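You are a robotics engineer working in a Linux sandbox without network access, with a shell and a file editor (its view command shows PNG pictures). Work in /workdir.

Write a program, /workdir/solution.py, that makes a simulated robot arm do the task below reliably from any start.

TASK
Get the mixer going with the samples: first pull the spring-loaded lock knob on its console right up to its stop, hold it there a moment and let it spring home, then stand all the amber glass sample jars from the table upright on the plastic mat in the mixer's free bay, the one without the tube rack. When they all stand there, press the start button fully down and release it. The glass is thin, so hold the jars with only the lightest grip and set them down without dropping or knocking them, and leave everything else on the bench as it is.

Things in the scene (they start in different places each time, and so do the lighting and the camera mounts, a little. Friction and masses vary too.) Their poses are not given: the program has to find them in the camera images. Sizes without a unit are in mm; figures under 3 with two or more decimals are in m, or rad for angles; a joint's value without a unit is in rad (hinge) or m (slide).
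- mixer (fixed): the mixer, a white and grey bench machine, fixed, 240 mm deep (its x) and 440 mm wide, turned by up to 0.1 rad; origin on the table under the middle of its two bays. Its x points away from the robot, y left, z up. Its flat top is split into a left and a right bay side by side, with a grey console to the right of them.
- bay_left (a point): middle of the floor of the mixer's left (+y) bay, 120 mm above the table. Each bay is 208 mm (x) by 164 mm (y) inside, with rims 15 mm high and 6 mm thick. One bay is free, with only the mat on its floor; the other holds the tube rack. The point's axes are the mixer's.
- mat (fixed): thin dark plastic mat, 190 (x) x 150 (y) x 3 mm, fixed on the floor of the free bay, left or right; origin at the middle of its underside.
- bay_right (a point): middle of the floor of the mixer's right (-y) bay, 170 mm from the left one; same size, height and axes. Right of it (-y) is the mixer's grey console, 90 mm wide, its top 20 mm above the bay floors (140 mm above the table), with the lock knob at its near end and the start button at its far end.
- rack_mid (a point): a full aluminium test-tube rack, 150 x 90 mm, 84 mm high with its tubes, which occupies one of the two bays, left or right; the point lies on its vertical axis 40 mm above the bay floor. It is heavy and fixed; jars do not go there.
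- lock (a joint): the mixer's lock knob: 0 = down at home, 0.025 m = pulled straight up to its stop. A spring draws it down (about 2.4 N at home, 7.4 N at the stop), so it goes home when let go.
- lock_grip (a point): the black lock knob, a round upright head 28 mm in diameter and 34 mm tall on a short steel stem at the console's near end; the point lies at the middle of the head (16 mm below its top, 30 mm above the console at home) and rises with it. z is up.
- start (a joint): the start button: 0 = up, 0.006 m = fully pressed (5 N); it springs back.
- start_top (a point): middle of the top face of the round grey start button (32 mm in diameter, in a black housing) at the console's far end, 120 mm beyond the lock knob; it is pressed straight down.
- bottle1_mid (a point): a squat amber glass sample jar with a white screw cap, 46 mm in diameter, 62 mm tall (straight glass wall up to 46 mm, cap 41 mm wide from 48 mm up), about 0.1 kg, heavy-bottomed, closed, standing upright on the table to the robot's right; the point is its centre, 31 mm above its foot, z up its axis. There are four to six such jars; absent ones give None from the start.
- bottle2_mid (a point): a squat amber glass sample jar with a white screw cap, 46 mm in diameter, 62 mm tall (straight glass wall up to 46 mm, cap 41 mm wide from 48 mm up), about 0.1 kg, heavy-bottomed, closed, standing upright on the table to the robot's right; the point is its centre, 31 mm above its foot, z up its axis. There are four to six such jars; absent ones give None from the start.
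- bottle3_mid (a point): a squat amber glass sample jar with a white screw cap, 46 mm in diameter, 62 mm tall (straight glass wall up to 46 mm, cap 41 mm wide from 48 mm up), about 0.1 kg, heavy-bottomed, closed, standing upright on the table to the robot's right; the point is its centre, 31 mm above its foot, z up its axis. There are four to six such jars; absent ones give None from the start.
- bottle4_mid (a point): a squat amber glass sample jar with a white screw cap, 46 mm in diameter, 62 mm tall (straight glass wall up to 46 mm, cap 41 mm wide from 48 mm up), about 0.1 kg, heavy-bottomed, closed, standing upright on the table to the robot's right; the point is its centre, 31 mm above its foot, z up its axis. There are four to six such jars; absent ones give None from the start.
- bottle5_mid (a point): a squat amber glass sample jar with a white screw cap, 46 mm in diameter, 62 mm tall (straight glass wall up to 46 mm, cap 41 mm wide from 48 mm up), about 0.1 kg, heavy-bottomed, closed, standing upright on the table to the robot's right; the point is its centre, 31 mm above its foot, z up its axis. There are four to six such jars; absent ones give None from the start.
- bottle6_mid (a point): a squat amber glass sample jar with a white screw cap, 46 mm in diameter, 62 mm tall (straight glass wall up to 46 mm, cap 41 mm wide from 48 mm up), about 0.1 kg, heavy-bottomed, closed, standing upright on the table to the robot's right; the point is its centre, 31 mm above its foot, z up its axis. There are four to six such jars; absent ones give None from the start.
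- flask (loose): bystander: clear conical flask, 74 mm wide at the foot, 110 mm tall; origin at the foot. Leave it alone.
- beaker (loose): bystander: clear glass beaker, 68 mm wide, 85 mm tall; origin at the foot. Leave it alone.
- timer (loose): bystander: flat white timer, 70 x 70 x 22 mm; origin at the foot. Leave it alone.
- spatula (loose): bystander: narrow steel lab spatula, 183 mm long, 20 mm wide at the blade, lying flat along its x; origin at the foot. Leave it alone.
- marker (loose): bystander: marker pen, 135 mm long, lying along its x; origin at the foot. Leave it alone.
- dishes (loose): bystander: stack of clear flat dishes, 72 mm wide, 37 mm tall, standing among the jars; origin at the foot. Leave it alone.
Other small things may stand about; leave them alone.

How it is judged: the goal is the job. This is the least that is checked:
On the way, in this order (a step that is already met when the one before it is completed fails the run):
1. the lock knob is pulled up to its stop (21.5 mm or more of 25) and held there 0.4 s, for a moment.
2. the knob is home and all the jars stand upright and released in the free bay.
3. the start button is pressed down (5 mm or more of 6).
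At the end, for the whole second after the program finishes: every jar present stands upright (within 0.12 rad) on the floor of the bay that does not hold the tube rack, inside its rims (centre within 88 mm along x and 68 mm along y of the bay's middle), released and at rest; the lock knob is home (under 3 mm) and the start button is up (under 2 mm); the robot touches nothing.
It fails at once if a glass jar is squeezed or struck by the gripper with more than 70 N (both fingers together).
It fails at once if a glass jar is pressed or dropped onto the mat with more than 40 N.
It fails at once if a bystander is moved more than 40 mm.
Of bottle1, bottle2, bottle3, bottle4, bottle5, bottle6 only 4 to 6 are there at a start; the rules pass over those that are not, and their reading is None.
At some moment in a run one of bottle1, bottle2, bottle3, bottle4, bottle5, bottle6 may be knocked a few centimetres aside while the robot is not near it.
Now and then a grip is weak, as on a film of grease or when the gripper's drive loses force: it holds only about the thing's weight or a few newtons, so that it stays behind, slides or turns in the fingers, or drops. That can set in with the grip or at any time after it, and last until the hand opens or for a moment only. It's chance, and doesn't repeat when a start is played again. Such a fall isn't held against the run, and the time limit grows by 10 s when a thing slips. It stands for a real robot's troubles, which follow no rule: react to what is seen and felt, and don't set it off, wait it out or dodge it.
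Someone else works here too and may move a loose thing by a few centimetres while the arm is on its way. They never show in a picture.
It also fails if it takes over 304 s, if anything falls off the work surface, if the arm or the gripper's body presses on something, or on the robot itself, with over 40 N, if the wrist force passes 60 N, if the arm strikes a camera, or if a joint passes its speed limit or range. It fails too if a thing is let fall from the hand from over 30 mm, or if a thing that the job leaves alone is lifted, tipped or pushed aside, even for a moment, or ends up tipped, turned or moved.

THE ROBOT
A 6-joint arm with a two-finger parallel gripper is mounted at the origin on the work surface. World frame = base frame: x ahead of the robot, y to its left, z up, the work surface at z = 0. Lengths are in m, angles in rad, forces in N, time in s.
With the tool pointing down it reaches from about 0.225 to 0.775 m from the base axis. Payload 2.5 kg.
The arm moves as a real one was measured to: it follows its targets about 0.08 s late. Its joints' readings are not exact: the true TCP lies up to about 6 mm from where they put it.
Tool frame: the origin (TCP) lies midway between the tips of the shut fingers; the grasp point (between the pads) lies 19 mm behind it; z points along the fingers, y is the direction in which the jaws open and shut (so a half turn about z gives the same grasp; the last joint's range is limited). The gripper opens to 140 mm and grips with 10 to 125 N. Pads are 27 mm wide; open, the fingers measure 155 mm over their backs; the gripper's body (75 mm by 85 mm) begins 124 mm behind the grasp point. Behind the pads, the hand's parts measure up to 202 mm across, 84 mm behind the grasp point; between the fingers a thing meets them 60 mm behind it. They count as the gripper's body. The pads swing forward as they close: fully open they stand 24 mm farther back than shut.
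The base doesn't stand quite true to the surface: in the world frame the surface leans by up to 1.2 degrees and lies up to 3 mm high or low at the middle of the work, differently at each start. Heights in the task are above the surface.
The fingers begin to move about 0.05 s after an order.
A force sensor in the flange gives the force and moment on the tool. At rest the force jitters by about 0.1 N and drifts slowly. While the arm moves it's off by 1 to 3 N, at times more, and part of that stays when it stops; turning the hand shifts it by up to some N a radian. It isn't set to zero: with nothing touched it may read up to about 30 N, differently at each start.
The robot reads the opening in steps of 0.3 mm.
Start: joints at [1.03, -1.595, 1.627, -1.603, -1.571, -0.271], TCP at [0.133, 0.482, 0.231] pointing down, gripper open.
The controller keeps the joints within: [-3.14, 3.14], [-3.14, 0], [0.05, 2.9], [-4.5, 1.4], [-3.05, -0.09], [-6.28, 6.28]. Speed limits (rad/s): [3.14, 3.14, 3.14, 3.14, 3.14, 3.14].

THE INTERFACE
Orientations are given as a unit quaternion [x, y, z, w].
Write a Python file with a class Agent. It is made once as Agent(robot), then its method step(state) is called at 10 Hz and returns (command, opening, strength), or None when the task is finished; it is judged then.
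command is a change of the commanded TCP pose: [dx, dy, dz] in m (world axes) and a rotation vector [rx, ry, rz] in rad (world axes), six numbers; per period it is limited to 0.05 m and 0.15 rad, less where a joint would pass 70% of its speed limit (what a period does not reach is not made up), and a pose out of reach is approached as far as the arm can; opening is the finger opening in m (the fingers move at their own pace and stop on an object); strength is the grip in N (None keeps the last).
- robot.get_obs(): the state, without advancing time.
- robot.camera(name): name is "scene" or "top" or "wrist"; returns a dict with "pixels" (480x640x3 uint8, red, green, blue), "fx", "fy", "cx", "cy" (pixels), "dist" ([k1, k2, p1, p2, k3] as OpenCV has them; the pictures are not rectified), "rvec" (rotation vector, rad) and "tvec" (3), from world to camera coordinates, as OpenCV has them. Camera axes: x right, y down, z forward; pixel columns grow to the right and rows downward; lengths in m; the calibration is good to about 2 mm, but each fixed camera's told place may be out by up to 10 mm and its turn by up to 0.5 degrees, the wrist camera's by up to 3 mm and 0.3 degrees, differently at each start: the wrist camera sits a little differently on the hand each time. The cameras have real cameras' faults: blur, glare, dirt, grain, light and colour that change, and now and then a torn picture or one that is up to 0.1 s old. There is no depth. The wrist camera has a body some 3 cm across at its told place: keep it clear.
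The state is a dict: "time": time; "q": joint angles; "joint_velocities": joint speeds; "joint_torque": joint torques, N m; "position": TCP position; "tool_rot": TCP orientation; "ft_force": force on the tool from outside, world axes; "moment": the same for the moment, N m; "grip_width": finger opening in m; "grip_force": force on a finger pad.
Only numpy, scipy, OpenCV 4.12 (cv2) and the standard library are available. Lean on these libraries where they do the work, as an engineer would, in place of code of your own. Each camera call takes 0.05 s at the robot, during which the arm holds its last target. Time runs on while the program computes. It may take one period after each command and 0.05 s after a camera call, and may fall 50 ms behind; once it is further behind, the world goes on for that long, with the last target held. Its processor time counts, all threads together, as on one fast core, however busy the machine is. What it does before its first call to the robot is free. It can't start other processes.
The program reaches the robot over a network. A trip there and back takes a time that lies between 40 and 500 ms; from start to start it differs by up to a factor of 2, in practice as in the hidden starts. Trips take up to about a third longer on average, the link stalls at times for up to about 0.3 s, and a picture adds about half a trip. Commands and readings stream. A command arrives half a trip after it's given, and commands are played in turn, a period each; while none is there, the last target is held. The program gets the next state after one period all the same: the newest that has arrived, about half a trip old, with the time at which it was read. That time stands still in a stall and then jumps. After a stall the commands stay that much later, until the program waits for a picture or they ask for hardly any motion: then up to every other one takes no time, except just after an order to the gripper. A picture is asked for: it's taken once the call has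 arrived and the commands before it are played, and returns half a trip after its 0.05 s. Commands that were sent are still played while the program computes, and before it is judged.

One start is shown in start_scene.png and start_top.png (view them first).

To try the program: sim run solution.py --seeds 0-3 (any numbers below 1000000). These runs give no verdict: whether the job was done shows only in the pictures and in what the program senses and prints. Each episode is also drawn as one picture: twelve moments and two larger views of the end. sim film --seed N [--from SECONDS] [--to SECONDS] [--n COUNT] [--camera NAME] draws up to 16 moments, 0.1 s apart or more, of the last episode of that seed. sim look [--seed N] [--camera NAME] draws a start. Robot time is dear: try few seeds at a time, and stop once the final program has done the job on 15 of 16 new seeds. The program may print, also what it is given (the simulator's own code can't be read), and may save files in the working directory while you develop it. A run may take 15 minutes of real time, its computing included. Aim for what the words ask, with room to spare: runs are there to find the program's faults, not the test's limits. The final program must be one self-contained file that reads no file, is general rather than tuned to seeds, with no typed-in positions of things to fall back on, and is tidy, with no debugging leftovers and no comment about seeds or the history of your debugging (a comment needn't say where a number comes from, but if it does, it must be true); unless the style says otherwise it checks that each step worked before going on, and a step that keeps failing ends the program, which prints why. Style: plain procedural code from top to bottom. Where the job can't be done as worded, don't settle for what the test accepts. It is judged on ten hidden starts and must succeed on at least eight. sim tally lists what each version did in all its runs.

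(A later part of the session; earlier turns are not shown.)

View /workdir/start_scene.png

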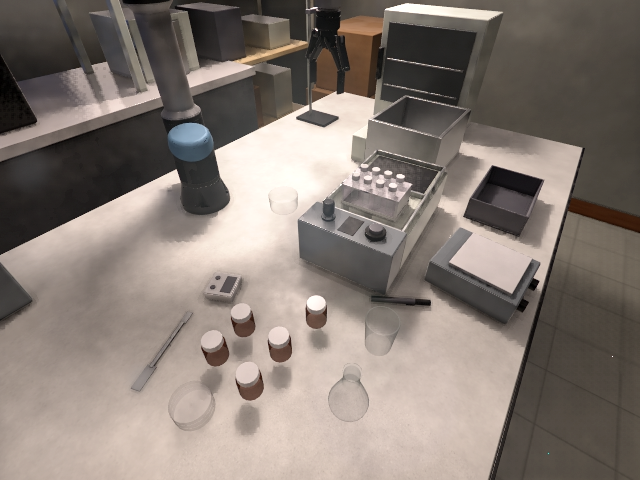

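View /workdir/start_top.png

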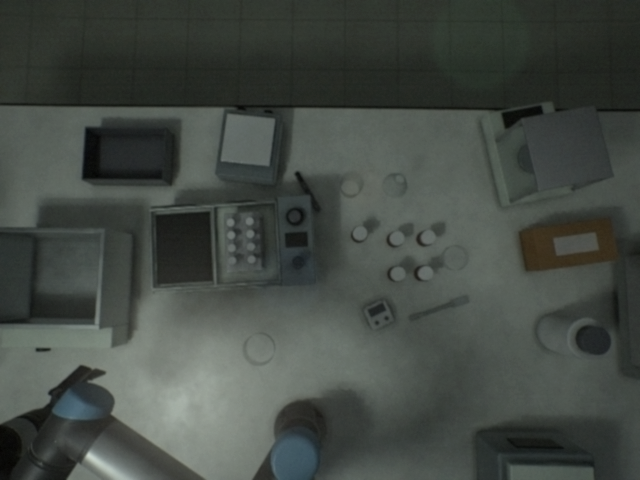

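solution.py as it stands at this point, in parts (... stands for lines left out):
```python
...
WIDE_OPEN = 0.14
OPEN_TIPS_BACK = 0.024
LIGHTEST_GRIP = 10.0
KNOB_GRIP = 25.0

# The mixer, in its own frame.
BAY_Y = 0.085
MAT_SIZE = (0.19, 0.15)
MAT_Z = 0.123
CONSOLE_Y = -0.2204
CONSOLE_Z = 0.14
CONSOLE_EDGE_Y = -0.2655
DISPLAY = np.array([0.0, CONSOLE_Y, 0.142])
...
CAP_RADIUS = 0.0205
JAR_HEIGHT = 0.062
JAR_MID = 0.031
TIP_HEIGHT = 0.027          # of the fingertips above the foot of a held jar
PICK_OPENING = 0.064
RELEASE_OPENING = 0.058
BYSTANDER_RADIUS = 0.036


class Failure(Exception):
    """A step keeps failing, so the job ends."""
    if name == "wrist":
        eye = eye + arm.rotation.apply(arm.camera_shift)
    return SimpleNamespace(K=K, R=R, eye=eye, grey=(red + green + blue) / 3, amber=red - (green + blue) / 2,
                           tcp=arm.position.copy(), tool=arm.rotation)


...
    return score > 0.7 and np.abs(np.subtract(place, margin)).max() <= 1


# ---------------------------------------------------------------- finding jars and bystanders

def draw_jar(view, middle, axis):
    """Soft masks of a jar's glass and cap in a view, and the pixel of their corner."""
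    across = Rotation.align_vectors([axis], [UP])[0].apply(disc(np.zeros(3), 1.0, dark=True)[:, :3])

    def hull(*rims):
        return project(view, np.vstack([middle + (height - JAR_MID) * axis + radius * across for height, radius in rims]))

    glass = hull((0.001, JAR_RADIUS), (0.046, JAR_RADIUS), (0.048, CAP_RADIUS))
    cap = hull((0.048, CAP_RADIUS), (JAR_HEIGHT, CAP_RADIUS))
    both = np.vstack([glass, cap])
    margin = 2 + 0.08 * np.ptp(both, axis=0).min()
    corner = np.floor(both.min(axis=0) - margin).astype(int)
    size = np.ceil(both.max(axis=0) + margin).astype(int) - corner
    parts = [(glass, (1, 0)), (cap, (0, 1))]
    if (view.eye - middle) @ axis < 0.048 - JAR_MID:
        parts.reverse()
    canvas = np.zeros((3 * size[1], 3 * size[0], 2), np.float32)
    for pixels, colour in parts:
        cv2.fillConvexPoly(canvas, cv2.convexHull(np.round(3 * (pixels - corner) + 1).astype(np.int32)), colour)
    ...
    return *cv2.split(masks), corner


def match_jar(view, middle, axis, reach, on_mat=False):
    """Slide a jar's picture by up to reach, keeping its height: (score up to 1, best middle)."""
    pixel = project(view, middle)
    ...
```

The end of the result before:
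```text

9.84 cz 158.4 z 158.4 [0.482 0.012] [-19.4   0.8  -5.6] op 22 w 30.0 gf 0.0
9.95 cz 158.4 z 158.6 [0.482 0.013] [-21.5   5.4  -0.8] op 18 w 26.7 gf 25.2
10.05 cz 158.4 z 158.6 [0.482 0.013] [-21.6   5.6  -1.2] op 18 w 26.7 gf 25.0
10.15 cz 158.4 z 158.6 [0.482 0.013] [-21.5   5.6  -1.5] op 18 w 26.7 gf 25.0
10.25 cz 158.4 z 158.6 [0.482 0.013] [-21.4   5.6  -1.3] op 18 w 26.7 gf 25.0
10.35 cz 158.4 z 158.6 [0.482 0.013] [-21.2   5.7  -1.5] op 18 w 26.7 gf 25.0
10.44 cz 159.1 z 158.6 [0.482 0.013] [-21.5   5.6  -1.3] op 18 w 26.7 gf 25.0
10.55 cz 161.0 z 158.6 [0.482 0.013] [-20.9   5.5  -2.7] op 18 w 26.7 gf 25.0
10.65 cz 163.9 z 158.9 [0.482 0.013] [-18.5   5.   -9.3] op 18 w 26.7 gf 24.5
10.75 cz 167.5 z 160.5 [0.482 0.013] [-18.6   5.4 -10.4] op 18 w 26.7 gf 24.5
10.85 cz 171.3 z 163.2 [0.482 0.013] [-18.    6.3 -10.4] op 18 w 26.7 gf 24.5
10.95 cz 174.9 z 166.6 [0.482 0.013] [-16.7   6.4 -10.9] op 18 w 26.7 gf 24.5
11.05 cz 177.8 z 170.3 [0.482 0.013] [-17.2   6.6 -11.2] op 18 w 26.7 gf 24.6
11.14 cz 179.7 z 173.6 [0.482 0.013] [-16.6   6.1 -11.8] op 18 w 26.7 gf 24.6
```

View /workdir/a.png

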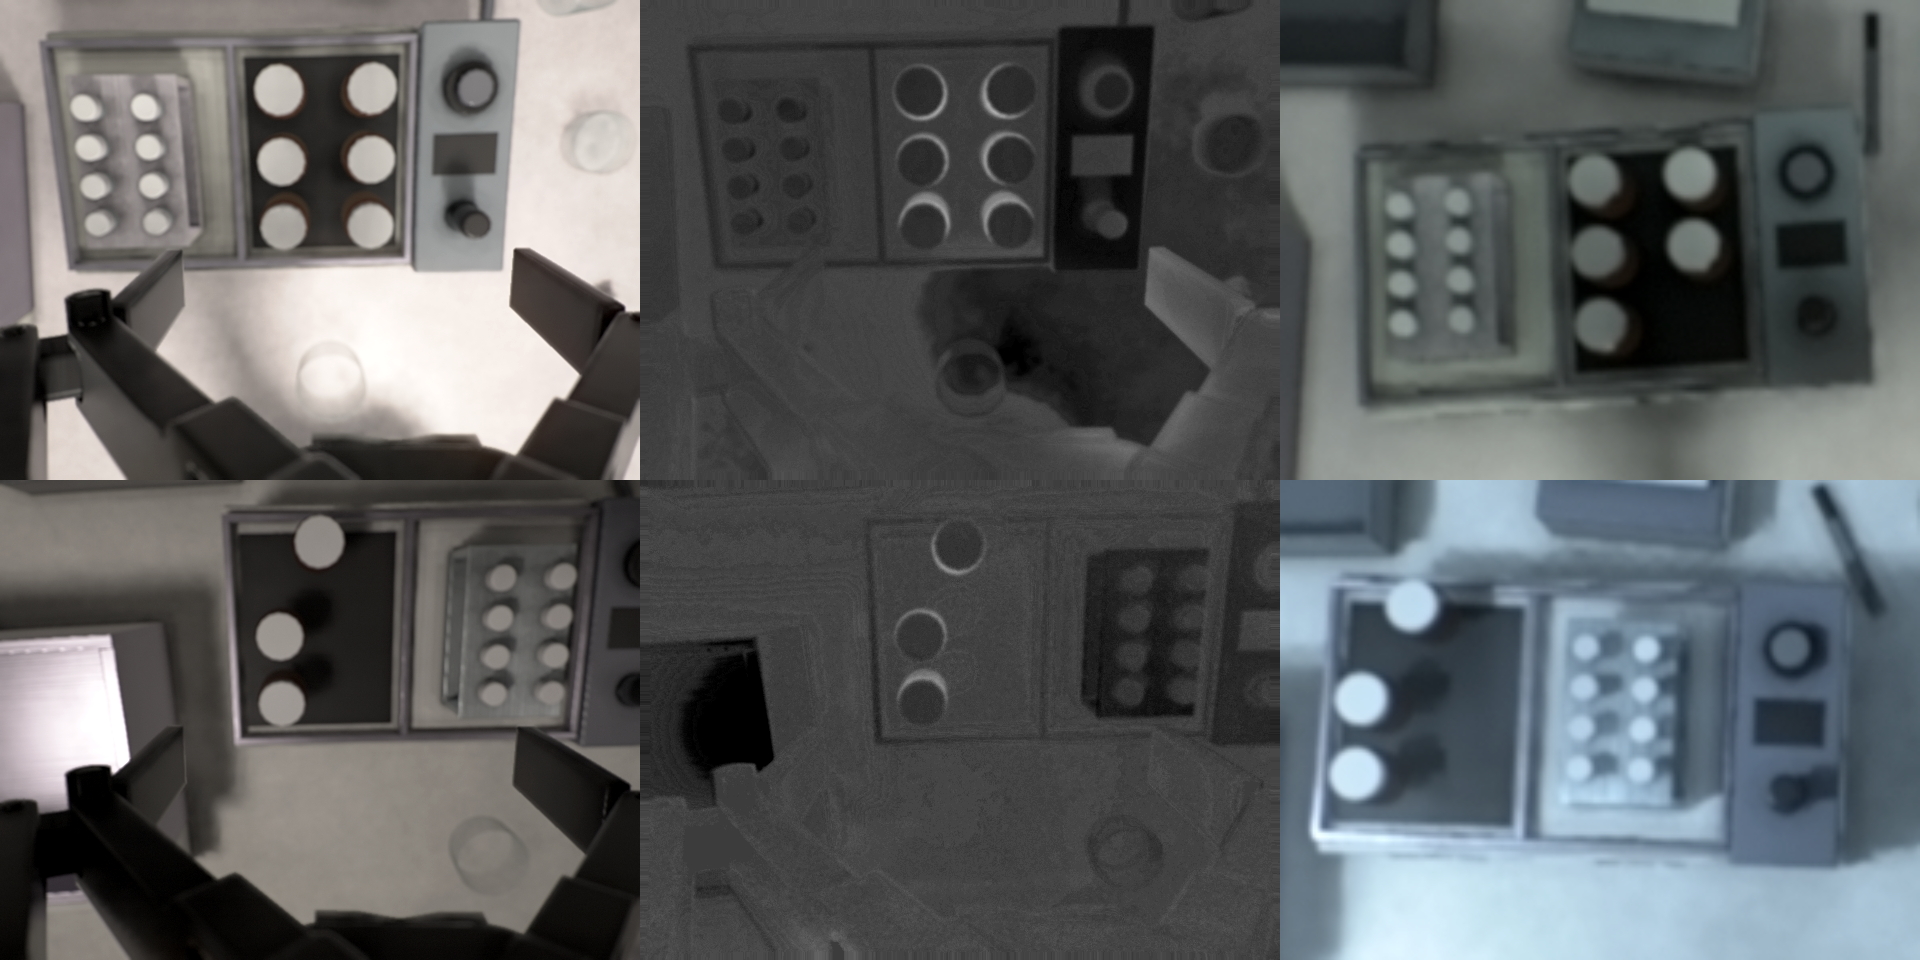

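```bash
cd /workdir; python3 - <<'E'
s=open('solution.py').read()
head=s[:s.index('# ---------------------------------------------------------------- finding jars and bystanders')]
draw=s[s.index('def draw_jar'):s.index('def match_jar')]
head=head.replace('''TRIES = 4
''','''TRIES = 4
ROUNDS = 7                  # of loading jars and taking stock
''').replace('''KNOB_GRIP = 25.0
''','''KNOB_GRIP = 25.0
TRAVEL_Z = 0.23             # the empty fingertips clear everything on the way
''').replace('''MAT_Z = 0.123
''','''MAT_Z = 0.123
RACK_Z = 0.204
''').replace('''TIP_HEIGHT = 0.027          # of the fingertips above the foot of a held jar
''','''TIPS_STANDING = 0.025       # height of the fingertips when they hold a standing jar
TIPS_LYING = 0.012          # ... and a lying one
CAP_SAG = 0.035             # how much lower a jar can hang once it has slid to its cap
''').replace('''BYSTANDER_RADIUS = 0.036
''','''BYSTANDER_RADIUS = 0.036
SURE = 0.62                 # picture match above which a jar is taken to be there
''').replace("tcp=arm.position.copy(), tool=arm.rotation)","colour_share=0.0 if name == \"top\" else 0.55, tcp=arm.position, tool=arm.rotation)")
rest='''# ---------------------------------------------------------------- finding jars and bystanders

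def make_jar(score, middle, axis):
    """axis points from the foot to the cap: UP for a standing jar, level for a lying one."""
    standing = axis[2] > 0.5
    return SimpleNamespace(score=score, middle=middle, axis=axis, standing=standing,
                           base=middle - (JAR_MID if standing else JAR_RADIUS) * UP)


def level(angle):
    return np.array([np.cos(angle), np.sin(angle), 0.0])


def on_mixer(point):
    """Whether a jar's middle or base is up on the mixer rather than on the table."""
    return point[2] > 0.09


''' + draw + '''def match_jar(view, middle, axis, reach):
    """Slide a jar's picture over the view by up to reach, keeping its height; the best match."""
    pixel = project(view, middle)
    depth = (middle - view.eye) @ view.R[2]
    if depth < 0.1 or not (0 < pixel[0] < 640 and 0 < pixel[1] < 480):
        return make_jar(0.0, middle, axis)
    glass, cap, corner = draw_jar(view, middle, axis)
    span = int(reach * view.K[0, 0] / depth) + 1
    low = np.maximum(corner - span, 0)
    high = np.minimum(corner + glass.shape[::-1] + span, (640, 480))
    if np.any(high - low < glass.shape[::-1]):
        return make_jar(0.0, middle, axis)
    window = np.s_[low[1]:high[1], low[0]:high[0]]
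    colour = cv2.matchTemplate(view.amber[window], glass, cv2.TM_CCOEFF_NORMED)
    # On the dark mixer the cap stands out; on the white table the glass does.
    shade = cv2.matchTemplate(view.grey[window], cap if on_mixer(middle) else 0.15 * cap - glass, cv2.TM_CCOEFF_NORMED)
    _, score, _, place = cv2.minMaxLoc(view.colour_share * colour + (1 - view.colour_share) * shade)
    return make_jar(score, at_height(view, pixel + low + place - corner, middle[2]), axis)


def refine_jar(view, jar):
    """Match again around a rough match, as the picture changes with the place and the axis."""
    for turn in (0.2, 0.1, 0.05):
        turns = [0.0] if jar.standing else [-turn, 0.0, turn]
        jar = best_of(match_jar(view, jar.middle, Rotation.from_euler("z", t).apply(jar.axis), 0.006) for t in turns)
    return jar


def identify_jar(view, base, reach):
    """The best match of a jar, standing or lying, near a point on a surface."""
    lying = best_of(match_jar(view, base + JAR_RADIUS * UP, level(k * np.pi / 6), reach) for k in range(12))
    return best_of(refine_jar(view, jar) for jar in (match_jar(view, base + JAR_MID * UP, UP, reach), lying))


def best_of(jars):
    return max(jars, key=lambda jar: jar.score)


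def apart(a, b):
    """Level distance between two points."""
    return np.linalg.norm(a[:2] - b[:2])


def distinct(jars, gap=0.04):
    """The jars with no better match within gap, best first."""
    kept = []
    for jar in sorted(jars, key=lambda jar: -jar.score):
        if all(apart(jar.middle, other.middle) > gap for other in kept):
            kept.append(jar)
    return kept


def search_standing(view, bases):
    """Jars standing within 30 mm of any of the bases."""
    rough = [match_jar(view, base + JAR_MID * UP, UP, 0.03) for base in bases]
    found = [refine_jar(view, jar) for jar in distinct(rough, 0.015) if jar.score > 0.7 * SURE]
    return distinct(jar for jar in found if jar.score > SURE)


def in_reach(point):
    return 0.25 < np.hypot(point[0], point[1]) < 0.75 and point[0] > 0.1


def surface_at(bench, point):
    """The point of the table or the mixer's top that lies straight below or above a point."""
    mixer = bench.mixer
    x, y, _ = to_mixer(mixer, point)
    if abs(x) > 0.12 or not CONSOLE_EDGE_Y < y < 0.175:
        return np.r_[point[:2], bench.table @ [1, *point[:2]]]
    on_rack = abs(x) < 0.075 and abs(y + mixer.side * BAY_Y) < 0.045
    return to_world(mixer, [x, y, CONSOLE_Z if y < -0.175 else RACK_Z if on_rack else MAT_Z])


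def table_bases(bench):
    """A 50 mm grid over the table in reach to the right of the mixer."""
    grid = [np.array([x, y, 0.0]) for x in np.arange(0.15, 0.76, 0.05) for y in np.arange(-0.65, 0.2, 0.05)]
    return [surface_at(bench, point) for point in grid if in_reach(point) and to_mixer(bench.mixer, point)[1] < -0.29]


def search_amber(view, bench):
    """Jars in any pose at the amber patches of a view, on the table or on the mixer."""
    patches = cv2.GaussianBlur(view.amber, (0, 0), 5) - cv2.GaussianBlur(view.amber, (0, 0), 20)
    rows, columns = np.nonzero((patches == cv2.dilate(patches, np.ones((21, 21)))) & (patches > 0.008))
    known = [jar.middle for jar in bench.loose + bench.seated]
    bases = []
    for k in np.argsort(-patches[rows, columns]):
        for z in (0.0, MAT_Z, CONSOLE_Z, RACK_Z):
            point = at_height(view, (columns[k], rows[k]), z + JAR_RADIUS)
            base = surface_at(bench, point)
            if abs(base[2] - z) < 0.015 and in_reach(base) and all(apart(base, other) > 0.032 for other in known):
                bases.append(base)
    found = [identify_jar(view, base, 0.025) for base in bases[:6]]
    return [jar for jar in found if jar.score > 0.5 and all(apart(jar.middle, other) > 0.04 for other in known)]


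def fit_table(bench, views, jars):
    """The table's plane (z at the base, slope in x, slope in y) from the jars seen from several sides."""
    points, errors = [bench.mixer.origin], [0.005]
    for jar in jars:
        sights = [(view.eye, refine_jar(view, jar)) for view in views]
        rays = [(eye, seen.middle - eye) for eye, seen in sights if seen.score > SURE]
        if len(rays) > 1:
            across = [np.eye(3) - np.outer(d, d) / (d @ d) for _, d in rays]
            middle = np.linalg.solve(sum(across), sum(a @ eye for a, (eye, _) in zip(across, rays)))
            points.append(middle - JAR_MID * UP)
            errors.append(0.002)
    print("DBG heights", np.round(points, 4).tolist())
    points, errors = np.array(points), np.array(errors)
    return optimize.least_squares(lambda p: np.r_[np.arcsinh((p[0] + points[:, :2] @ p[1:] - points[:, 2]) / errors),
                                                  p[1:] / 0.012], np.zeros(3), x_scale=0.01).x


def find_bystanders(views, jars, table_z):
    """Middles (x, y) of the things some 70 mm wide: the dishes, flask, beaker and timer.

    Clear glass shows little but its rim, so this looks for rings of edges of either sign.
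    """
    cell, corner, shape = 0.0015, np.array([0.2, -0.65]), (400, 440)
    offsets = np.arange(-30, 31) * cell
    offsets = offsets[:, None] + 1j * offsets
    band = np.exp(-((np.abs(offsets) - BYSTANDER_RADIUS) / 0.002) ** 2 / 2)
    band /= band.sum()
    ring = band * np.exp(2j * np.angle(offsets))
    beside_hand = np.zeros((480, 640), np.float32)
    beside_hand[3:240, 8:-8] = beside_hand[240:390, 205:490] = 1
    total, weight = 0.0, 0.3
    for view in views:
        def plan(image):
            return plan_view(view, image, table_z + 0.033, corner, shape, cell)

        visible, field = plan(beside_hand), 0.0
        for image, noise in ((np.log(view.grey + 0.05), 0.003), (view.amber / (view.grey + 0.05), 0.0012)):
            along_x, along_y = slopes(plan(image))
            slope = along_x + 1j * along_y
            field = field + visible * slope ** 2 / (np.abs(slope) ** 2 + noise ** 2) / 2
        score = cv2.filter2D(field.real, -1, ring.real) + cv2.filter2D(field.imag, -1, ring.imag)
        total = total + ndimage.maximum_filter(score, 3)
        weight = weight + cv2.filter2D(visible, -1, band)
    score = total / weight
    places = corner + cell * np.indices(shape).transpose(1, 2, 0)
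    for jar in jars:
        score[np.linalg.norm(places - jar.middle[:2], axis=2) < 0.054] = 0
    peaks = (score == ndimage.maximum_filter(score, 61))
    print("DBG bystanders", sorted([(round(float(s), 2), p.round(3).tolist()) for s, p in zip(score[peaks & (score > .12)], places[peaks & (score > .12)])])[::-1][:7])
    return list(places[peaks & (score > 0.24)])


def search_bay(view, mixer):
    """The jars that stand in the free bay."""
    bases = [to_world(mixer, mixer.mat + [x, y, 0]) for x in (-0.06, -0.02, 0.02, 0.06) for y in (-0.04, 0, 0.04)]
    print("DBG mat", [(round(j.score, 2), (on_mat(mixer, j.base) * 1e3).round().tolist()) for j in search_standing(view, bases)])
    return [jar for jar in search_standing(view, bases) if np.all(np.abs(on_mat(mixer, jar.base)) < (0.086, 0.066))]


def on_mat(mixer, point):
    """A point's place (x, y) from the middle of the mat."""
    return (to_mixer(mixer, point) - mixer.mat)[:2]


# ---------------------------------------------------------------- moving

def hand_rotation(yaw, tilt):
    """Fingers down, the camera on the side that yaw points to, the hand leaning that way by tilt."""
    return Rotation.from_euler("xyz", [np.pi, tilt, yaw])


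def advance(arm, shift=0.0, yaw=0.0, tilt=0.0):
    """Move the arm's target and return the command that does so."""
    before = arm.position, arm.rotation
    arm.position, arm.yaw, arm.tilt = arm.position + shift, arm.yaw + yaw, arm.tilt + tilt
    arm.rotation = hand_rotation(arm.yaw, arm.tilt)
    return np.r_[arm.position - before[0], (arm.rotation * before[1].inv()).as_rotvec()]


def wait(periods):
    for _ in range(periods):
        yield np.zeros(6)


def settle(arm):
    """Wait until the readings show that the arm has played its commands and stands still."""
    for _ in range(12):
        yield from wait(1)
        if (np.linalg.norm(arm.state["position"] - arm.position) < 0.001
                and np.abs(arm.state["joint_velocities"]).max() < 0.006):
            return


def glide(arm, goal, yaw=None, tilt=None, speed=0.3, go_on=lambda: True):
    """Move in a straight line with smooth ends. Returns False if go_on() stopped it."""
    shift = np.asarray(goal) - arm.position
    turn = 0.0 if yaw is None else yaw - arm.yaw
    lean = 0.0 if tilt is None else tilt - arm.tilt
    distance = np.linalg.norm(shift)
    duration = max(np.pi / 2 * max(distance / speed, abs(turn) / 1.3, abs(lean) / 0.7),
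                   2.0 * np.sqrt(distance), 0.7 * np.sqrt(abs(turn)), PERIOD)
    for share in np.diff(-np.cos(np.linspace(0, np.pi, int(np.ceil(duration / PERIOD)) + 1)) / 2):
        if not go_on():
            return False
        yield advance(arm, shift * share, turn * share, lean * share)
    return True


def go(arm, goal, yaw=None, speed=0.3):
    yield from glide(arm, goal, yaw, speed=speed)
    yield from settle(arm)


def rise_to(arm, z):
    if arm.position[2] < z:
        yield from glide(arm, [*arm.position[:2], z])


def look_from(arm, place, yaw):
    """Go to a high place with the hand wide open and return the wrist view."""
    yield from rise_to(arm, TRAVEL_Z)
    arm.opening = WIDE_OPEN
    yield from go(arm, place, yaw, speed=0.4)
    return take_view(arm, "wrist")


def read_force(arm):
    """The upward force reading at rest, to compare later ones with."""
    yield from settle(arm)
    first = arm.state["ft_force"][2]
    yield from wait(1)
    return (first + arm.state["ft_force"][2]) / 2


def feel(arm, end_z, speed, zero, force, go_on=lambda: True):
    """Creep up or down to end_z. Returns True if something resists with that force on the way.

    The target never runs far ahead of the readings, so a slow link cannot drive the hand on.
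    """
    sign = np.sign(end_z - arm.position[2])

    def resisted():
        return sign * (zero - arm.state["ft_force"][2]) > force

    while sign * (end_z - arm.position[2]) > 1e-6:
        if resisted():
            yield from wait(2)
            if resisted():
                return True
        if not go_on():
            return False
        lead = sign * (arm.position[2] - arm.state["position"][2])
        step = min(speed * PERIOD, abs(end_z - arm.position[2])) if lead < 0.35 * speed + 0.001 else 0.0
        yield advance(arm, sign * step * UP)
    yield from settle(arm)
    return resisted()


def set_fingers(arm, opening, speed=0.25):
    """Lead the fingers to an opening and wait until they have reached it or hold something."""
    while abs(opening - arm.opening) > 1e-6:
        arm.opening += np.clip(opening - arm.opening, -speed * PERIOD, speed * PERIOD)
        yield from wait(1)
    for _ in range(12):
        gap = arm.state["grip_width"] - opening
        if abs(gap) < 0.001 or (gap > 0 and arm.state["grip_force"] > 0.7 * arm.strength):
            return
        yield from wait(1)


# ---------------------------------------------------------------- the mixer's controls

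def find_mixer(arm, rough):
    """Look at the mixer from three places and return its exact pose."""
    yield from rise_to(arm, 0.3)
    for attempt in range(TRIES):
        views = []
        for x, y, z in ((-0.06, rough.side * 0.04 - 0.06, 0.42), (-0.04, -0.12, 0.33), (-0.05, CONSOLE_Y, 0.28)):
            views.append((yield from look_from(arm, to_world(rough, [x - 0.01 * attempt, y, z]), rough.yaw)))
        mixer = measure_mixer(views, rough.side)
        if mixer:
            return mixer
    raise Failure("the wrist camera's views of the mixer do not agree")


def hold_at_stop(arm, zero):
    """Keep the knob pulled against its stop for a second; False if the pull is lost."""
    for _ in range(10):
        pull = zero - arm.state["ft_force"][2]
        if pull < 9.0:
            return False
        yield advance(arm, (0.0001 if pull < 12.0 else 0.0) * UP)
    return True


def pull_knob(arm, mixer):
    """Pull the lock knob to its stop, hold it there and let it spring home."""
    top = to_world(mixer, KNOB_TOP)
    above, grip = top + 0.04 * UP, top - 0.024 * UP
    arm.opening, arm.strength = PICK_OPENING, KNOB_GRIP
    yield from go(arm, above, mixer.yaw)
    for _ in range(TRIES):
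        at_home = take_view(arm, "wrist")
        yield from glide(arm, grip, speed=0.1)
        zero = yield from read_force(arm)
        yield from set_fingers(arm, 0.038)
        yield from set_fingers(arm, 0.018, speed=0.04)
        held = False
        if abs(arm.state["grip_width"] - 0.028) < 0.004:
            yield from glide(arm, grip + (KNOB_TRAVEL - 0.002) * UP, speed=0.04)
            stopped = yield from feel(arm, grip[2] + KNOB_TRAVEL + 0.008, 0.003, zero, 12.0)
            print("DBG knob", stopped, arm.state["position"][2] - grip[2], arm.state["ft_force"][2] - zero)
            if stopped and arm.state["position"][2] - grip[2] > KNOB_TRAVEL - 0.002:
                held = yield from hold_at_stop(arm, zero)
        yield from set_fingers(arm, PICK_OPENING)
        yield from go(arm, above)
        if held and any(looks_unmoved(at_home, take_view(arm, "wrist"), top, 0.014) for _ in range(3)):
            return
        print("The lock knob slipped or was not seen to go home.")
    raise Failure("the lock knob could not be held at its stop and let go home")


def press_start(arm, mixer):
    """Press the start button to its stop with the shut fingertips and let it come up."""
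    top = to_world(mixer, BUTTON_TOP)
    lookout = to_world(mixer, BUTTON_TOP + [-0.04, 0, 0.08])
    lowest = top[2] - BUTTON_TRAVEL - 0.008
    arm.opening = 0.001
    yield from go(arm, lookout, mixer.yaw)
    for _ in range(TRIES):
        released = take_view(arm, "wrist")
        yield from glide(arm, top + 0.05 * UP)
        yield from glide(arm, top + 0.013 * UP, speed=0.1)
        zero = yield from read_force(arm)
        yield from feel(arm, lowest, 0.004, zero, 9.0, go_on=lambda: arm.state["grip_force"] < 0.3)
        touched_at = arm.state["position"][2]
        stopped = yield from feel(arm, lowest, 0.003, zero, 9.0)
        yield from wait(3)
        travel = touched_at - arm.state["position"][2]
        print("DBG button", stopped, travel, touched_at - top[2])
        yield from glide(arm, top + 0.05 * UP, speed=0.1)
        yield from go(arm, lookout)
        if (stopped and travel > BUTTON_TRAVEL - 0.001
                and any(looks_unmoved(released, take_view(arm, "wrist"), top, 0.016) for _ in range(3))):
            return
        print("The start button did not go fully down or was not seen to come up.")
    raise Failure("the start button could not be pressed fully and released")


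# ---------------------------------------------------------------- taking stock

def find_jar_field(arm, bench):
    """The middle of the group of jars, roughly, from the scene camera."""
    found = []
    for _ in range(2 * TRIES):
        found = distinct(found + [jar for jar in search_standing(take_view(arm, "scene"), table_bases(bench)) if jar.score > 0.72])
        if len(found) >= 4:
            break
    if not found:
        raise Failure("the scene camera shows no jars")
    print("DBG scene", [(round(j.score, 2), j.middle[:2].round(3).tolist()) for j in found])
    places = np.array([jar.middle[:2] for jar in found])
    return (places.min(axis=0) + places.max(axis=0)) / 2


def survey_table(arm, bench):
    """Look at the jars' part of the table from four sides: the views and the jars standing there."""
    views = []
    for offset in ((-0.02, 0.12), (-0.02, -0.12), (0.09, -0.08), (0.09, 0.08)):
        views.append((yield from look_from(arm, [*(bench.field + offset), 0.33], 0.0)))
    bases = table_bases(bench)
    sights = [jar for view in views for jar in search_standing(view, bases)]
    print("DBG wrist", [(j.middle[:2].round(3).tolist(), [round(o.score, 2) for o in sights if apart(j.middle, o.middle) < .04]) for j in distinct(sights)])
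    return views, [jar for jar in distinct(sights)
                   if jar.score > 0.82 or sum(apart(jar.middle, other.middle) < 0.015 for other in sights) > 1]


def take_stock(arm, bench):
    """Sort the standing jars into those seated on a slot and the loose ones. Returns the views."""
    mixer = bench.mixer
    views, bench.loose = yield from survey_table(arm, bench)
    views.append((yield from look_from(arm, to_world(mixer, mixer.mat + [-0.02, 0, 0.27]), mixer.yaw)))
    bench.seated = distinct(search_bay(views[-1], mixer) + search_bay(take_view(arm, "wrist"), mixer))
    for jar in list(bench.seated):
        off_slot = np.linalg.norm(SLOTS - on_mat(mixer, jar.base), axis=1).min() > 0.012
        if off_slot and best_grasp(bench, jar)[0] > 0.002:
            bench.seated = without(bench.seated, jar)
            bench.loose.append(jar)
    return views


def without(jars, jar):
    return [other for other in jars if other is not jar]


def find_stray(arm, bench, views):
    """A jar that has fallen over or landed where none is expected, confirmed from close above."""
    mixer = bench.mixer
    views = views + [take_view(arm, "scene")]
    lookouts = [(0.0, -0.2), (-0.16, -0.2), (-0.16, 0.1), (0.0, 0.1), (0.12, 0.1), (0.12, -0.25), (-0.2, -0.45), (-0.1, -0.7)]
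    while True:
        for rough in distinct(jar for view in views for jar in search_amber(view, bench))[:3]:
            place = [*(rough.base - 0.03 * level(0.0))[:2], max(TRAVEL_Z, rough.base[2] + 0.14)]
            view = yield from look_from(arm, place, 0.0)
            jar = identify_jar(view, surface_at(bench, rough.base), 0.04)
            print("DBG stray", rough, jar)
            if jar.score > SURE and all(apart(jar.middle, other.middle) > 0.04 for other in bench.loose + bench.seated):
                return jar
        if not lookouts:
            raise Failure("a jar is missing and cannot be found")
        views = [(yield from look_from(arm, to_world(mixer, [*lookouts.pop(0), 0.36]), mixer.yaw))]


# ---------------------------------------------------------------- handling a jar

def finger_room(place, yaw, opening, discs):
    """Gap between the fingers, open around a place, and the nearest of the discs (x, y, radius)."""
    discs = np.asarray(discs)
    offsets = np.abs((discs[:, :2] - place[:2]) @ Rotation.from_euler("z", yaw).as_matrix()[:2, :2])
    outside = np.maximum(offsets - [PAD_HALF_WIDTH, opening / 2 + FINGER_THICKNESS], 0)
    return np.min(np.linalg.norm(outside, axis=1) - discs[:, 2])


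def best_grasp(bench, jar):
    """(room, yaw) of the grasp that keeps the open fingers farthest from the jar's neighbours."""
    mixer = bench.mixer
    others = [other for other in bench.loose + bench.seated + bench.lying if apart(other.middle, jar.middle) > 0.03]
    discs = [(*other.middle[:2], JAR_RADIUS if other.standing else 0.038) for other in others]
    discs += [(*place, BYSTANDER_RADIUS + 0.004) for place in bench.bystanders]
    discs += [(*to_world(mixer, part)[:2], radius) for part, radius in ((KNOB_TOP, 0.017), (BUTTON_TOP, 0.024))]
    walls = [(*to_world(mixer, point)[:2], 0.0) for point in dark_rectangle([0, -0.045, 0], (0.24, 0.44), 20)[:, :3]]
    usual = mixer.yaw if on_mixer(jar.base) else -np.pi / 2
    if jar.standing:
        yaws = usual + np.linspace(-np.pi / 2, np.pi / 2, 25)
    else:
        yaws = [np.arctan2(jar.axis[0], -jar.axis[1]) - 3 * np.pi / 2 + np.pi]
    options = []
    for yaw in yaws:
        room = finger_room(jar.middle, yaw, PICK_OPENING, discs)
        if not on_mixer(jar.base):
            room = min(room, finger_room(jar.middle, yaw, 0.14, walls))
        options.append((min(room, 0.03) - 0.002 * abs(yaw - usual), room, yaw))
    return max(options)[1:]


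def aim(arm, bench, jar):
    """Hover over a jar until it is seen right under the fingers. Returns it as seen, or None."""
    _, yaw = best_grasp(bench, jar)
    if apart(arm.position, jar.base) > 0.06:
        yield from rise_to(arm, TRAVEL_Z)
    arm.opening = PICK_OPENING
    yield from glide(arm, [*jar.base[:2], max(arm.position[2], jar.base[2] + 0.085)], yaw, speed=0.4)
    for _ in range(2 * TRIES):
        yield from go(arm, jar.base + 0.085 * UP, yaw)
        seen = identify_jar(take_view(arm, "wrist"), jar.base, 0.045)
        print("DBG hover %.1f %.2f" % (arm.state["time"], seen.score), ((seen.base - jar.base) * 1e3).round(1), seen.axis.round(2), np.round(best_grasp(bench, seen), 3))
        if seen.score > 0.5:
            shift, jar = apart(seen.base, jar.base), seen
            if shift < 0.004 and (jar.standing or jar.axis @ level(yaw) < -0.99):
                return jar
            if shift > 0.01 or not jar.standing:
                _, yaw = best_grasp(bench, jar)
    return None


def holding(arm, width=2 * CAP_RADIUS):
    """Whether the fingers are held apart by something at least about that wide."""
    return arm.state["grip_width"] > width - 0.003


def gripping_firmly(arm):
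    return holding(arm, 2 * JAR_RADIUS) and arm.state["grip_force"] > 0.7 * LIGHTEST_GRIP


def close_on_jar(arm, z, speed):
    """Feel down to z and close lightly. Returns whether the grip is sound; if not, the hand opens."""
    zero = yield from read_force(arm)
    start_z = arm.position[2]
    if not (yield from feel(arm, z, speed, zero, 6.0)):
        arm.strength = LIGHTEST_GRIP
        yield from set_fingers(arm, 0.034, speed=0.05)
        if (yield from glide(arm, arm.position + 0.015 * UP, go_on=lambda: gripping_firmly(arm))):
            return True
        if holding(arm):
            yield from feel(arm, z, 0.01, zero, 4.0, go_on=lambda: holding(arm))
        yield from set_fingers(arm, PICK_OPENING, speed=0.06)
    yield from rise_to(arm, start_z)
    return False


def pick(arm, bench, jar):
    """Lift a jar with the lightest grip. Returns it as it was last seen, or None if it is not as expected."""
    for _ in range(TRIES):
        seen = yield from aim(arm, bench, jar)
        if not seen or seen.standing != jar.standing:
            return None
        jar = seen
        room, _ = best_grasp(bench, jar)
        yield from glide(arm, jar.base + 0.075 * UP)
        tips = TIPS_STANDING if jar.standing else TIPS_LYING
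        if (yield from close_on_jar(arm, jar.base[2] + tips, 0.035 if room > 0.008 else 0.01)):
            return jar
        print("The grip on a jar was blocked or weak; gripping again.")
    raise Failure("a jar could not be gripped")


def carry(arm, place, yaw, z):
    """Take the held jar up to z and across to a place. Returns False if it is lost."""
    for width, sag in ((2 * JAR_RADIUS, 0.0), (2 * CAP_RADIUS, CAP_SAG)):
        def kept():
            return holding(arm, width)

        if ((yield from glide(arm, [*arm.position[:2], z + sag], speed=0.25, go_on=kept))
                and (yield from glide(arm, [*place[:2], z + sag], yaw, go_on=kept))):
            return True
    return False


def set_down(arm, z):
    """Lower the held jar until it rests, with the fingertips at about z, and let go.

    Returns False if it is lost, or is stopped well above z and so is still in the hand.
    """
    def kept():
        return holding(arm)

    def sag():
        return 0.0 if holding(arm, 2 * JAR_RADIUS) else CAP_SAG

    yield from glide(arm, [*arm.position[:2], min(arm.position[2], z + sag() + 0.09)], speed=0.2, go_on=kept)
    zero = yield from read_force(arm)
    touched = yield from feel(arm, z + sag() + 0.014, 0.03, zero, 6.0, go_on=kept)
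    if not touched and kept():
        zero = yield from read_force(arm)
        touched = yield from feel(arm, z - 0.009, 0.008, zero, 3.0, go_on=kept)
    print("DBG placed %.1f" % arm.state["time"], touched, round((arm.state["position"][2] - z) * 1e3, 1), arm.state["grip_width"], round(arm.state["ft_force"][2] - zero, 1))
    if not kept() or arm.state["position"][2] > z + sag() + 0.028:
        return False
    yield from set_fingers(arm, RELEASE_OPENING, speed=0.06)
    return True


def deliver(arm, bench, jar, base, yaw):
    """Set the held jar down on a base, or back where it was if base is None or is blocked.

    Returns whether it got to the base.
    """
    tips = TIPS_STANDING if jar.standing else TIPS_LYING
    goals = ([] if base is None else [(base, yaw)]) + [(jar.base, arm.yaw)]
    for goal, goal_yaw in goals:
        if not (yield from carry(arm, goal, goal_yaw, carry_height(bench) + tips)):
            break
        if (yield from set_down(arm, goal[2] + tips)):
            yield from rise_to(arm, TRAVEL_Z)
            return goal is base
    if holding(arm):
        raise Failure("there is nowhere to set the jar down")
    print("A jar slipped out of the fingers.")
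    yield from rise_to(arm, TRAVEL_Z)
    return False


def carry_height(bench):
    """Height for a carried jar's base: over the knob and the seated jars, and the rack if it is on the way."""
    return bench.mixer.origin[2] + (RACK_Z if bench.mixer.side > 0 else KNOB_TOP[2]) + 0.025


def free_slot(bench, taken):
    """The first slot with room for a jar and the fingers among the taken places: (base, yaw)."""
    mixer = bench.mixer
    for slot in SLOTS:
        for nudge in (0.0, 0.005, -0.005):
            base = to_world(mixer, mixer.mat + [slot[0] + nudge, slot[1], 0])
            if not taken:
                return base, mixer.yaw
            discs = [(*place[:2], JAR_RADIUS) for place in taken]
            if (min(apart(base, place) for place in taken) > 2 * JAR_RADIUS + 0.007
                    and finger_room(base, mixer.yaw, RELEASE_OPENING, discs) > 0.004):
                return base, mixer.yaw
    return None, None


def load_next_jar(arm, bench):
    """Move one loose jar to a slot on the mat. Returns False if that did not go to plan."""
    mixer = bench.mixer

    def priority(jar):
        return on_mixer(jar.base), min(best_grasp(bench, jar)[0], 0.015) + 0.01 * jar.base[1]

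    chosen = max(bench.loose, key=priority)
    bench.loose = without(bench.loose, chosen)
    jar = yield from pick(arm, bench, chosen)
    if not jar:
        return False
    taken = [other.base for other in bench.seated + bench.loose]
    yield from carry(arm, arm.position, arm.yaw, carry_height(bench) + TIPS_STANDING)
    if holding(arm) and not on_mixer(jar.base):
        # A last look for seated jars that have been knocked aside.
        for seen in search_bay(take_view(arm, "top"), bench.from_top):
            base = to_world(mixer, to_mixer(bench.from_top, seen.base))
            if all(apart(base, place) > 0.008 for place in taken):
                taken.append(base)
    base, yaw = free_slot(bench, taken)
    if not (yield from deliver(arm, bench, jar, base, yaw)):
        return False
    bench.seated.append(make_jar(1.0, base + JAR_MID * UP, UP))
    return True


def clearest_home(bench):
    """Of the places where the jars first stood, the one farthest from everything else."""
    things = bench.bystanders + [jar.base for jar in bench.loose]
    return max(bench.homes, key=lambda home: min([apart(home, thing) for thing in things] + [0.2]))


def stand_up(arm, bench, jar):
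    """Grip a lying jar with the hand leaning over its cap, swing a quarter turn and set it on its foot."""
    jar = yield from aim(arm, bench, jar)
    if not jar or jar.standing:
        return
    tips = jar.base - 0.012 * jar.axis + 0.019 * UP
    yield from glide(arm, tips + 0.07 * UP, tilt=-np.pi / 4)
    if (yield from close_on_jar(arm, tips[2], 0.015)):
        yield from glide(arm, tips + 0.04 * UP)
        yield from glide(arm, arm.position, tilt=np.pi / 4)
        if not (yield from set_down(arm, tips[2])) and holding(arm):
            raise Failure("there is nowhere to set the jar down")
    yield from rise_to(arm, tips[2] + 0.09)
    yield from glide(arm, arm.position, tilt=0.0)


def rescue(arm, bench, jar):
    """Deal with a stray jar. A lying one is stood up at a clear place once the others are out of the way."""
    if jar.standing:
        bench.loose.append(jar)
        return
    print("A jar has fallen over.")
    if bench.loose and not on_mixer(jar.base):
        bench.lying.append(jar)
        return
    home = clearest_home(bench)
    jar = yield from pick(arm, bench, jar)
    if jar and (yield from deliver(arm, bench, jar, home, -np.pi / 2)):
        jar = make_jar(1.0, home + JAR_RADIUS * UP, level(np.pi / 2))
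        if bench.loose:
            bench.lying.append(jar)
        else:
            yield from stand_up(arm, bench, jar)


def load_jars(arm, bench):
    """Stand all the jars on the mat, until a fresh look shows them all there and none left over."""
    bench.field = find_jar_field(arm, bench)
    views, jars = yield from survey_table(arm, bench)
    bench.table = fit_table(bench, views, jars)
    bench.bystanders = find_bystanders(views, jars, bench.table @ [1, *bench.field])
    bench.homes = [surface_at(bench, jar.base) for jar in jars]
    bench.loose = [make_jar(1.0, home + JAR_MID * UP, UP) for home in bench.homes]
    count = max(len(jars), 4)
    for _ in range(ROUNDS):
        while bench.loose and (yield from load_next_jar(arm, bench)):
            pass
        views = yield from take_stock(arm, bench)
        bench.lying = []
        if len(bench.seated) + len(bench.loose) < count:
            yield from rescue(arm, bench, (yield from find_stray(arm, bench, views)))
        elif not bench.loose:
            return
    raise Failure("the jars could not all be stood on the mat")


# ---------------------------------------------------------------- the job

def do_job(arm):
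    arm.position, arm.rotation = np.array(arm.state["position"]), Rotation.from_quat(arm.state["tool_rot"])
    arm.yaw, arm.tilt = arm.rotation.as_euler("xyz")[2], 0.0
    calibrate_wrist_camera(arm)
    from_top = find_mixer_from_top(arm)
    mixer = yield from find_mixer(arm, from_top)
    bench = SimpleNamespace(mixer=mixer, from_top=from_top, table=np.array([mixer.origin[2], 0.0, 0.0]),
                            field=None, homes=[], bystanders=[], loose=[], seated=[], lying=[])
    yield from pull_knob(arm, mixer)
    yield from load_jars(arm, bench)
    yield from press_start(arm, mixer)
    print(f"Done: lock pulled, {len(bench.seated)} jars on the mat, start pressed.")


class Agent:
    def __init__(self, robot):
        self.arm = SimpleNamespace(robot=robot, state=None, opening=WIDE_OPEN, strength=LIGHTEST_GRIP,
                                   camera_shift=np.zeros(3))
        self.job = do_job(self.arm)

    def step(self, state):
        self.arm.state = state
        try:
            command = next(self.job)
        except StopIteration:
            return None
        except Failure as reason:
            print(f"Stopped: {reason}.")
            return None
        return command, self.arm.opening, self.arm.strength
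'''
rest=rest.replace('''        yaws = [np.arctan2(jar.axis[0], -jar.axis[1]) - 3 * np.pi / 2 + np.pi]''','''        yaws = [usual + (np.arctan2(-jar.axis[1], -jar.axis[0]) - usual + np.pi) % (2 * np.pi) - np.pi]''')
open('solution.py','w').write(head+rest)
E
cat solution.py tail.py > dev.py; sim run dev.py --seeds 5-7
```

```text
seed 5: ran (126.12 s, 1.86 s of it while the program computed)
  peaks (forces smoothed over 0.04 s; joint_speed as a share of its limit): {'wrist_N': 17.68, 'joint_speed': 0.4}; upsets: ['bottle6 knocked at 57.9 s']
  printed:
    ID 218450206
    DBG mixer 0.644759521484375 [ 0.5384  0.2373  0.0017  0.0083 -0.0011 -0.0451  0.0147  0.0028 -0.0161] [134  97  87]
    DBG knob True 0.025626703667663064 -17.035913770943374
    DBG unmoved 0.9988563656806946 (10, 10)
    DBG scene [(0.84, [0.556, -0.362]), (0.84, [0.494, -0.453]), (0.78, [0.432, -0.256]), (0.77, [0.555, -0.17])]
    DBG wrist [([0.499, -0.453], [0.91, 0.84, 0.92]), ([0.433, -0.258], [0.87, 0.91, 0.76, 0.88]), ([0.563, -0.358], [0.9, 0.82, 0.9, 0.89]), ([0.561, -0.17], [0.68, 0.78, 0.79, 0.88])]
    DBG heights [[0.5384, 0.2373, 0.0017], [0.4981, -0.4538, -0.0057], [0.4338, -0.2564, -0.0051], [0.5605, -0.3609, -0.0035], [0.5586, -0.1689, -0.0025]]
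    DBG bystanders [(0.43, [0.361, -0.234]), (0.42, [0.712, -0.296]), (0.39, [0.449, -0.166]), (0.39, [0.449, -0.167]), (0.26, [0.74, -0.116]), (0.25, [0.623, -0.182]), (0.24, [0.768, -0.626])]
    DBG hover 23.6 0.93 [-5.9 -1.8 -0. ] [0. 0. 1.] [ 0.059 -1.571]
    DBG hover 24.1 0.93 [0. 0. 0.] [0. 0. 1.] [ 0.059 -1.571]
    DBG mat []
    DBG placed 38.3 True 5.3 0.045314 15.6
    DBG hover 43.1 0.86 [-0.1  3.4 -0. ] [0. 0. 1.] [ 0.01  -0.785]
    DBG mat [(0.77, [65.0, 38.0])]
    DBG placed 57.0 True 3.9 0.045591999999999994 12.4
    DBG hover 62.5 0.92 [-5.3  1.2  0. ] [0. 0. 1.] [ 0.185 -1.571]
    DBG hover 63.0 0.92 [0. 0. 0.] [0. 0. 1.] [ 0.185 -1.571]
    DBG mat [(0.89, [4.0, 39.0]), (0.77, [65.0, 38.0])]
    DBG placed 77.6 True 5.9 0.045314 17.1
    DBG hover 82.2 0.79 [ 14.8 -34.9  -0. ] [0. 0. 1.] [-0.001 -2.618]
    DBG hover 85.6 0.69 [0.2 0.8 0. ] [0. 0. 1.] [-0.002 -2.618]
    DBG mat [(0.89, [4.0, 39.0]), (0.84, [-55.0, 40.0]), (0.77, [65.0, 38.0])]
    DBG placed 103.0 True 3.9 0.045036 11.6
    DBG wrist []
    DBG mat [(0.92, [63.0, -37.0]), (0.91, [-60.0, 41.0]), (0.89, [1.0, 42.0]), (0.83, [62.0, 42.0])]
    DBG mat [(0.91, [63.0, -37.0]), (0.9, [-60.0, 41.0]), (0.89, [1.0, 42.0]), (0.83, [62.0, 42.0])]
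    DBG button True 0.006195386292413452 0.002813057227304544
    DBG unmoved 0.999345600605011 (10, 10)
    Done: lock pulled, 4 jars on the mat, start pressed.
seed 6: ran (169.67 s, 2.78 s of it while the program computed)
  peaks (forces smoothed over 0.04 s; joint_speed as a share of its limit): {'wrist_N': 23.82, 'joint_speed': 0.43}; upsets: ['bottle1 knocked at 20.4 s']
  printed:
    ID 218450206
    DBG mixer 0.8064662170410156 [ 0.5237  0.2246  0.0019  0.005   0.0043  0.0114  0.0151  0.0013 -0.0211] [148 105  87]
    DBG knob True 0.025749466943056964 -20.469915453152158
    DBG unmoved 0.9651272892951965 (10, 9)
    DBG scene [(0.92, [0.567, -0.153]), (0.87, [0.548, -0.244]), (0.87, [0.432, -0.163]), (0.87, [0.429, -0.356]), (0.84, [0.507, -0.446]), (0.77, [0.426, -0.266])]
    DBG wrist [([0.513, -0.453], [0.93, 0.88, 0.95, 0.72]), ([0.439, -0.365], [0.94, 0.74, 0.92, 0.93]), ([0.436, -0.275], [0.93, 0.87, 0.86, 0.88]), ([0.566, -0.159], [0.75, 0.92, 0.91, 0.86]), ([0.438, -0.175], [0.74, 0.89, 0.91]), ([0.554, -0.252], [0.89, 0.88, 0.67, 0.9])]
    DBG heights [[0.5237, 0.2246, 0.0019], [0.5148, -0.4523, 0.0013], [0.437, -0.3647, 0.005], [0.4334, -0.2749, 0.0041], [0.5694, -0.1598, 0.0029], [0.4381, -0.1744, 0.0028], [0.5529, -0.2514, 0.0052]]
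    DBG bystanders [(0.54, [0.718, -0.287]), (0.41, [0.566, -0.355]), (0.41, [0.342, -0.254]), (0.25, [0.731, -0.095]), (0.21, [0.786, -0.283]), (0.21, [0.392, -0.324]), (0.2, [0.75, -0.622])]
    DBG hover 24.5 0.55 [5.2 3.  0. ] [0. 0. 1.] [ 0.06  -1.571]
    DBG hover 25.0 0.62 [ 0.6 -0.6  0. ] [0. 0. 1.] [ 0.059 -1.571]
    DBG mat []
    DBG placed 38.4 True 3.0 0.045314 10.5
    DBG hover 42.8 0.59 [-4.1 -6.8  0. ] [-0.46 -0.89  0.  ] [0.045 1.097]
    DBG hover 46.6 0.57 [5.5 7.3 0. ] [0. 0. 1.] [ 0.047 -1.571]
    DBG hover 47.3 0.56 [ 0.5 -0.3  0. ] [0. 0. 1.] [ 0.048 -1.571]
    DBG mat [(0.82, [65.0, 37.0])]
    DBG placed 60.9 True 2.0 0.045314 10.7
    DBG hover 65.6 0.81 [ 8.4 48.1  0. ] [0. 0. 1.] [ 0.082 -1.571]
    DBG hover 66.5 0.56 [-2.9 -9.8 -0. ] [-0.36 -0.93  0.  ] [0.077 1.197]
    DBG hover 70.4 0.62 [3.4 9.  0. ] [0. 0. 1.] [ 0.082 -1.571]
    DBG hover 71.0 0.60 [ 0.5 -0.2  0. ] [0. 0. 1.] [ 0.082 -1.571]
    DBG mat [(0.9, [4.0, 38.0]), (0.82, [65.0, 37.0])]
    DBG placed 84.3 True 4.1 0.045036 15.4
    DBG hover 89.0 0.67 [-3.6  1.2 -0. ] [0. 0. 1.] [ 0.03  -0.524]
    DBG mat [(0.89, [4.0, 38.0]), (0.85, [-57.0, 37.0]), (0.82, [65.0, 37.0])]
    DBG placed 102.7 True 5.0 0.044758 16.2
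    DBG hover 107.8 0.61 [-5.3  3.  -0. ] [0. 0. 1.] [ 0.053 -1.571]
    DBG hover 108.4 0.57 [ 0.6 -0.6  0. ] [0. 0. 1.] [ 0.052 -1.571]
    DBG mat [(0.89, [4.0, 38.0]), (0.89, [63.0, -43.0]), (0.86, [-57.0, 37.0]), (0.82, [65.0, 37.0])]
    DBG placed 122.4 True 2.5 0.045314 15.8
    DBG hover 127.5 0.66 [-3.   2.4  0. ] [0. 0. 1.] [ 0.044 -1.571]
    The grip on a jar was blocked or weak; gripping again.
    DBG hover 132.9 0.59 [0. 0. 0.] [0. 0. 1.] [ 0.044 -1.571]
    DBG mat [(0.99, [4.0, -42.0]), (0.89, [4.0, 38.0]), (0.88, [63.0, -43.0]), (0.86, [-57.0, 37.0]), (0.81, [65.0, 37.0])]
    DBG placed 147.2 True 3.9 0.045036 21.7
    DBG wrist []
    DBG mat [(0.94, [-58.0, -40.0]), (0.92, [2.0, -39.0]), (0.91, [63.0, -36.0]), (0.88, [2.0, 42.0]), (0.87, [62.0, 43.0]), (0.76, [-60.0, 41.0])]
    DBG mat [(0.94, [-58.0, -40.0]), (0.92, [2.0, -39.0]), (0.89, [63.0, -36.0]), (0.88, [2.0, 43.0]), (0.88, [62.0, 43.0]), (0.74, [-60.0, 41.0])]
    DBG button True 0.006152064410345992 0.0035611486389468816
    DBG unmoved 0.994049072265625 (10, 10)
    Done: lock pulled, 6 jars on the mat, start pressed.
seed 7: ran (145.74 s, 2.23 s of it while the program computed)
  peaks (forces smoothed over 0.04 s; joint_speed as a share of its limit): {'wrist_N': 28.26, 'joint_speed': 0.42}; upsets: ['bottle3 knocked at 31.2 s']
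  printed:
    ID 218450206
    DBG mixer 0.8110975646972656 [ 0.5265  0.2433  0.0032  0.0125  0.0105 -0.0534  0.01    0.0063 -0.0194] [132 107 110]
    DBG knob True 0.025764321370361526 -23.014111294751928
    DBG unmoved 0.9994348883628845 (10, 10)
    DBG scene [(0.91, [0.48, -0.428]), (0.9, [0.428, -0.165]), (0.9, [0.431, -0.346]), (0.9, [0.543, -0.341]), (0.9, [0.557, -0.162]), (0.84, [0.422, -0.253])]
    DBG wrist [([0.495, -0.434], [0.94, 0.83, 0.9]), ([0.557, -0.347], [0.93, 0.78, 0.83, 0.9]), ([0.561, -0.171], [0.64, 0.92, 0.88, 0.81]), ([0.446, -0.355], [0.92, 0.84, 0.88, 0.92]), ([0.436, -0.261], [0.89, 0.86, 0.85, 0.88]), ([0.433, -0.177], [0.83, 0.88, 0.86])]
    DBG heights [[0.5265, 0.2433, 0.0032], [0.4905, -0.4378, -0.0026], [0.5538, -0.3496, -0.0017], [0.5643, -0.1698, -0.0008], [0.441, -0.3567, -0.0035], [0.4308, -0.2634, -0.0042], [0.4359, -0.175, -0.0029]]
    DBG bystanders [(0.59, [0.731, -0.284]), (0.57, [0.56, -0.264]), (0.47, [0.332, -0.221]), (0.4, [0.713, -0.116]), (0.29, [0.31, -0.021]), (0.23, [0.599, -0.012]), (0.22, [0.428, 0.004])]
    DBG hover 24.4 0.70 [5.3 2.4 0. ] [0. 0. 1.] [ 0.043 -1.571]
    DBG hover 24.9 0.67 [0. 0. 0.] [0. 0. 1.] [ 0.043 -1.571]
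    DBG mat []
    DBG placed 37.0 True 2.8 0.045036 11.0
    DBG hover 41.2 0.71 [ 4.2  5.  -0. ] [0. 0. 1.] [ 0.035 -1.571]
    DBG hover 41.7 0.67 [ 0. -0.  0.] [0. 0. 1.] [ 0.035 -1.571]
    DBG mat [(0.87, [63.0, 40.0])]
    DBG placed 53.9 True 2.1 0.045314 12.3
    DBG hover 58.1 0.70 [-5.5  1.1  0. ] [0. 0. 1.] [ 0.03  -1.178]
    DBG hover 58.7 0.68 [0. 0. 0.] [0. 0. 1.] [ 0.03  -1.178]
    DBG mat [(0.9, [1.0, 40.0]), (0.86, [63.0, 40.0])]
    DBG placed 72.4 True -6.9 0.045036 20.7
    DBG hover 76.8 0.77 [-5.8 -1.2  0. ] [0. 0. 1.] [ 0.031 -1.571]
    DBG hover 77.4 0.77 [ 0. -0.  0.] [0. 0. 1.] [ 0.031 -1.571]
    DBG mat [(0.92, [-60.0, 37.0]), (0.9, [1.0, 40.0]), (0.86, [63.0, 40.0])]
    DBG placed 89.8 True 4.3 0.045591999999999994 19.0
    DBG hover 94.1 0.78 [-8.2  1.2 -0. ] [0. 0. 1.] [ 0.046 -1.571]
    DBG hover 94.7 0.75 [0.6 0.  0. ] [0. 0. 1.] [ 0.046 -1.571]
    DBG mat [(0.94, [60.0, -40.0]), (0.92, [-60.0, 37.0]), (0.9, [1.0, 40.0]), (0.86, [63.0, 40.0])]
    DBG placed 107.2 True 3.7 0.045314 12.6
    DBG hover 111.6 0.78 [-54.3 -27.4   0. ] [0. 0. 1.] [ 0.16  -1.571]
    DBG hover 112.5 0.80 [-1.2  1.2  0. ] [0. 0. 1.] [ 0.159 -1.571]
    DBG mat [(0.99, [1.0, -40.0]), (0.92, [-60.0, 37.0]), (0.92, [63.0, -40.0]), (0.9, [1.0, 40.0]), (0.86, [63.0, 40.0])]
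    DBG placed 125.2 True 7.1 0.044758 17.7
    DBG wrist []
    DBG mat [(0.92, [-59.0, 40.0]), (0.9, [-57.0, -40.0]), (0.85, [3.0, -38.0]), (0.84, [2.0, 41.0]), (0.84, [63.0, -37.0]), (0.71, [62.0, 41.0])]
    DBG mat [(0.91, [-59.0, 40.0]), (0.9, [-57.0, -40.0]), (0.84, [4.0, -38.0]), (0.83, [2.0, 41.0]), (0.79, [63.0, -37.0])]
    DBG button True 0.006412099773731916 0.005824653326877316
    DBG unmoved 0.999678373336792 (10, 10)
    Done: lock pulled, 6 jars on the mat, start pressed.
seed 5 drawn, picture: /workdir/pics/film_13_5.png
seed 6 drawn, picture: /workdir/pics/film_13_6.png
seed 7 drawn, picture: /workdir/pics/film_13_7.png
3 run
```

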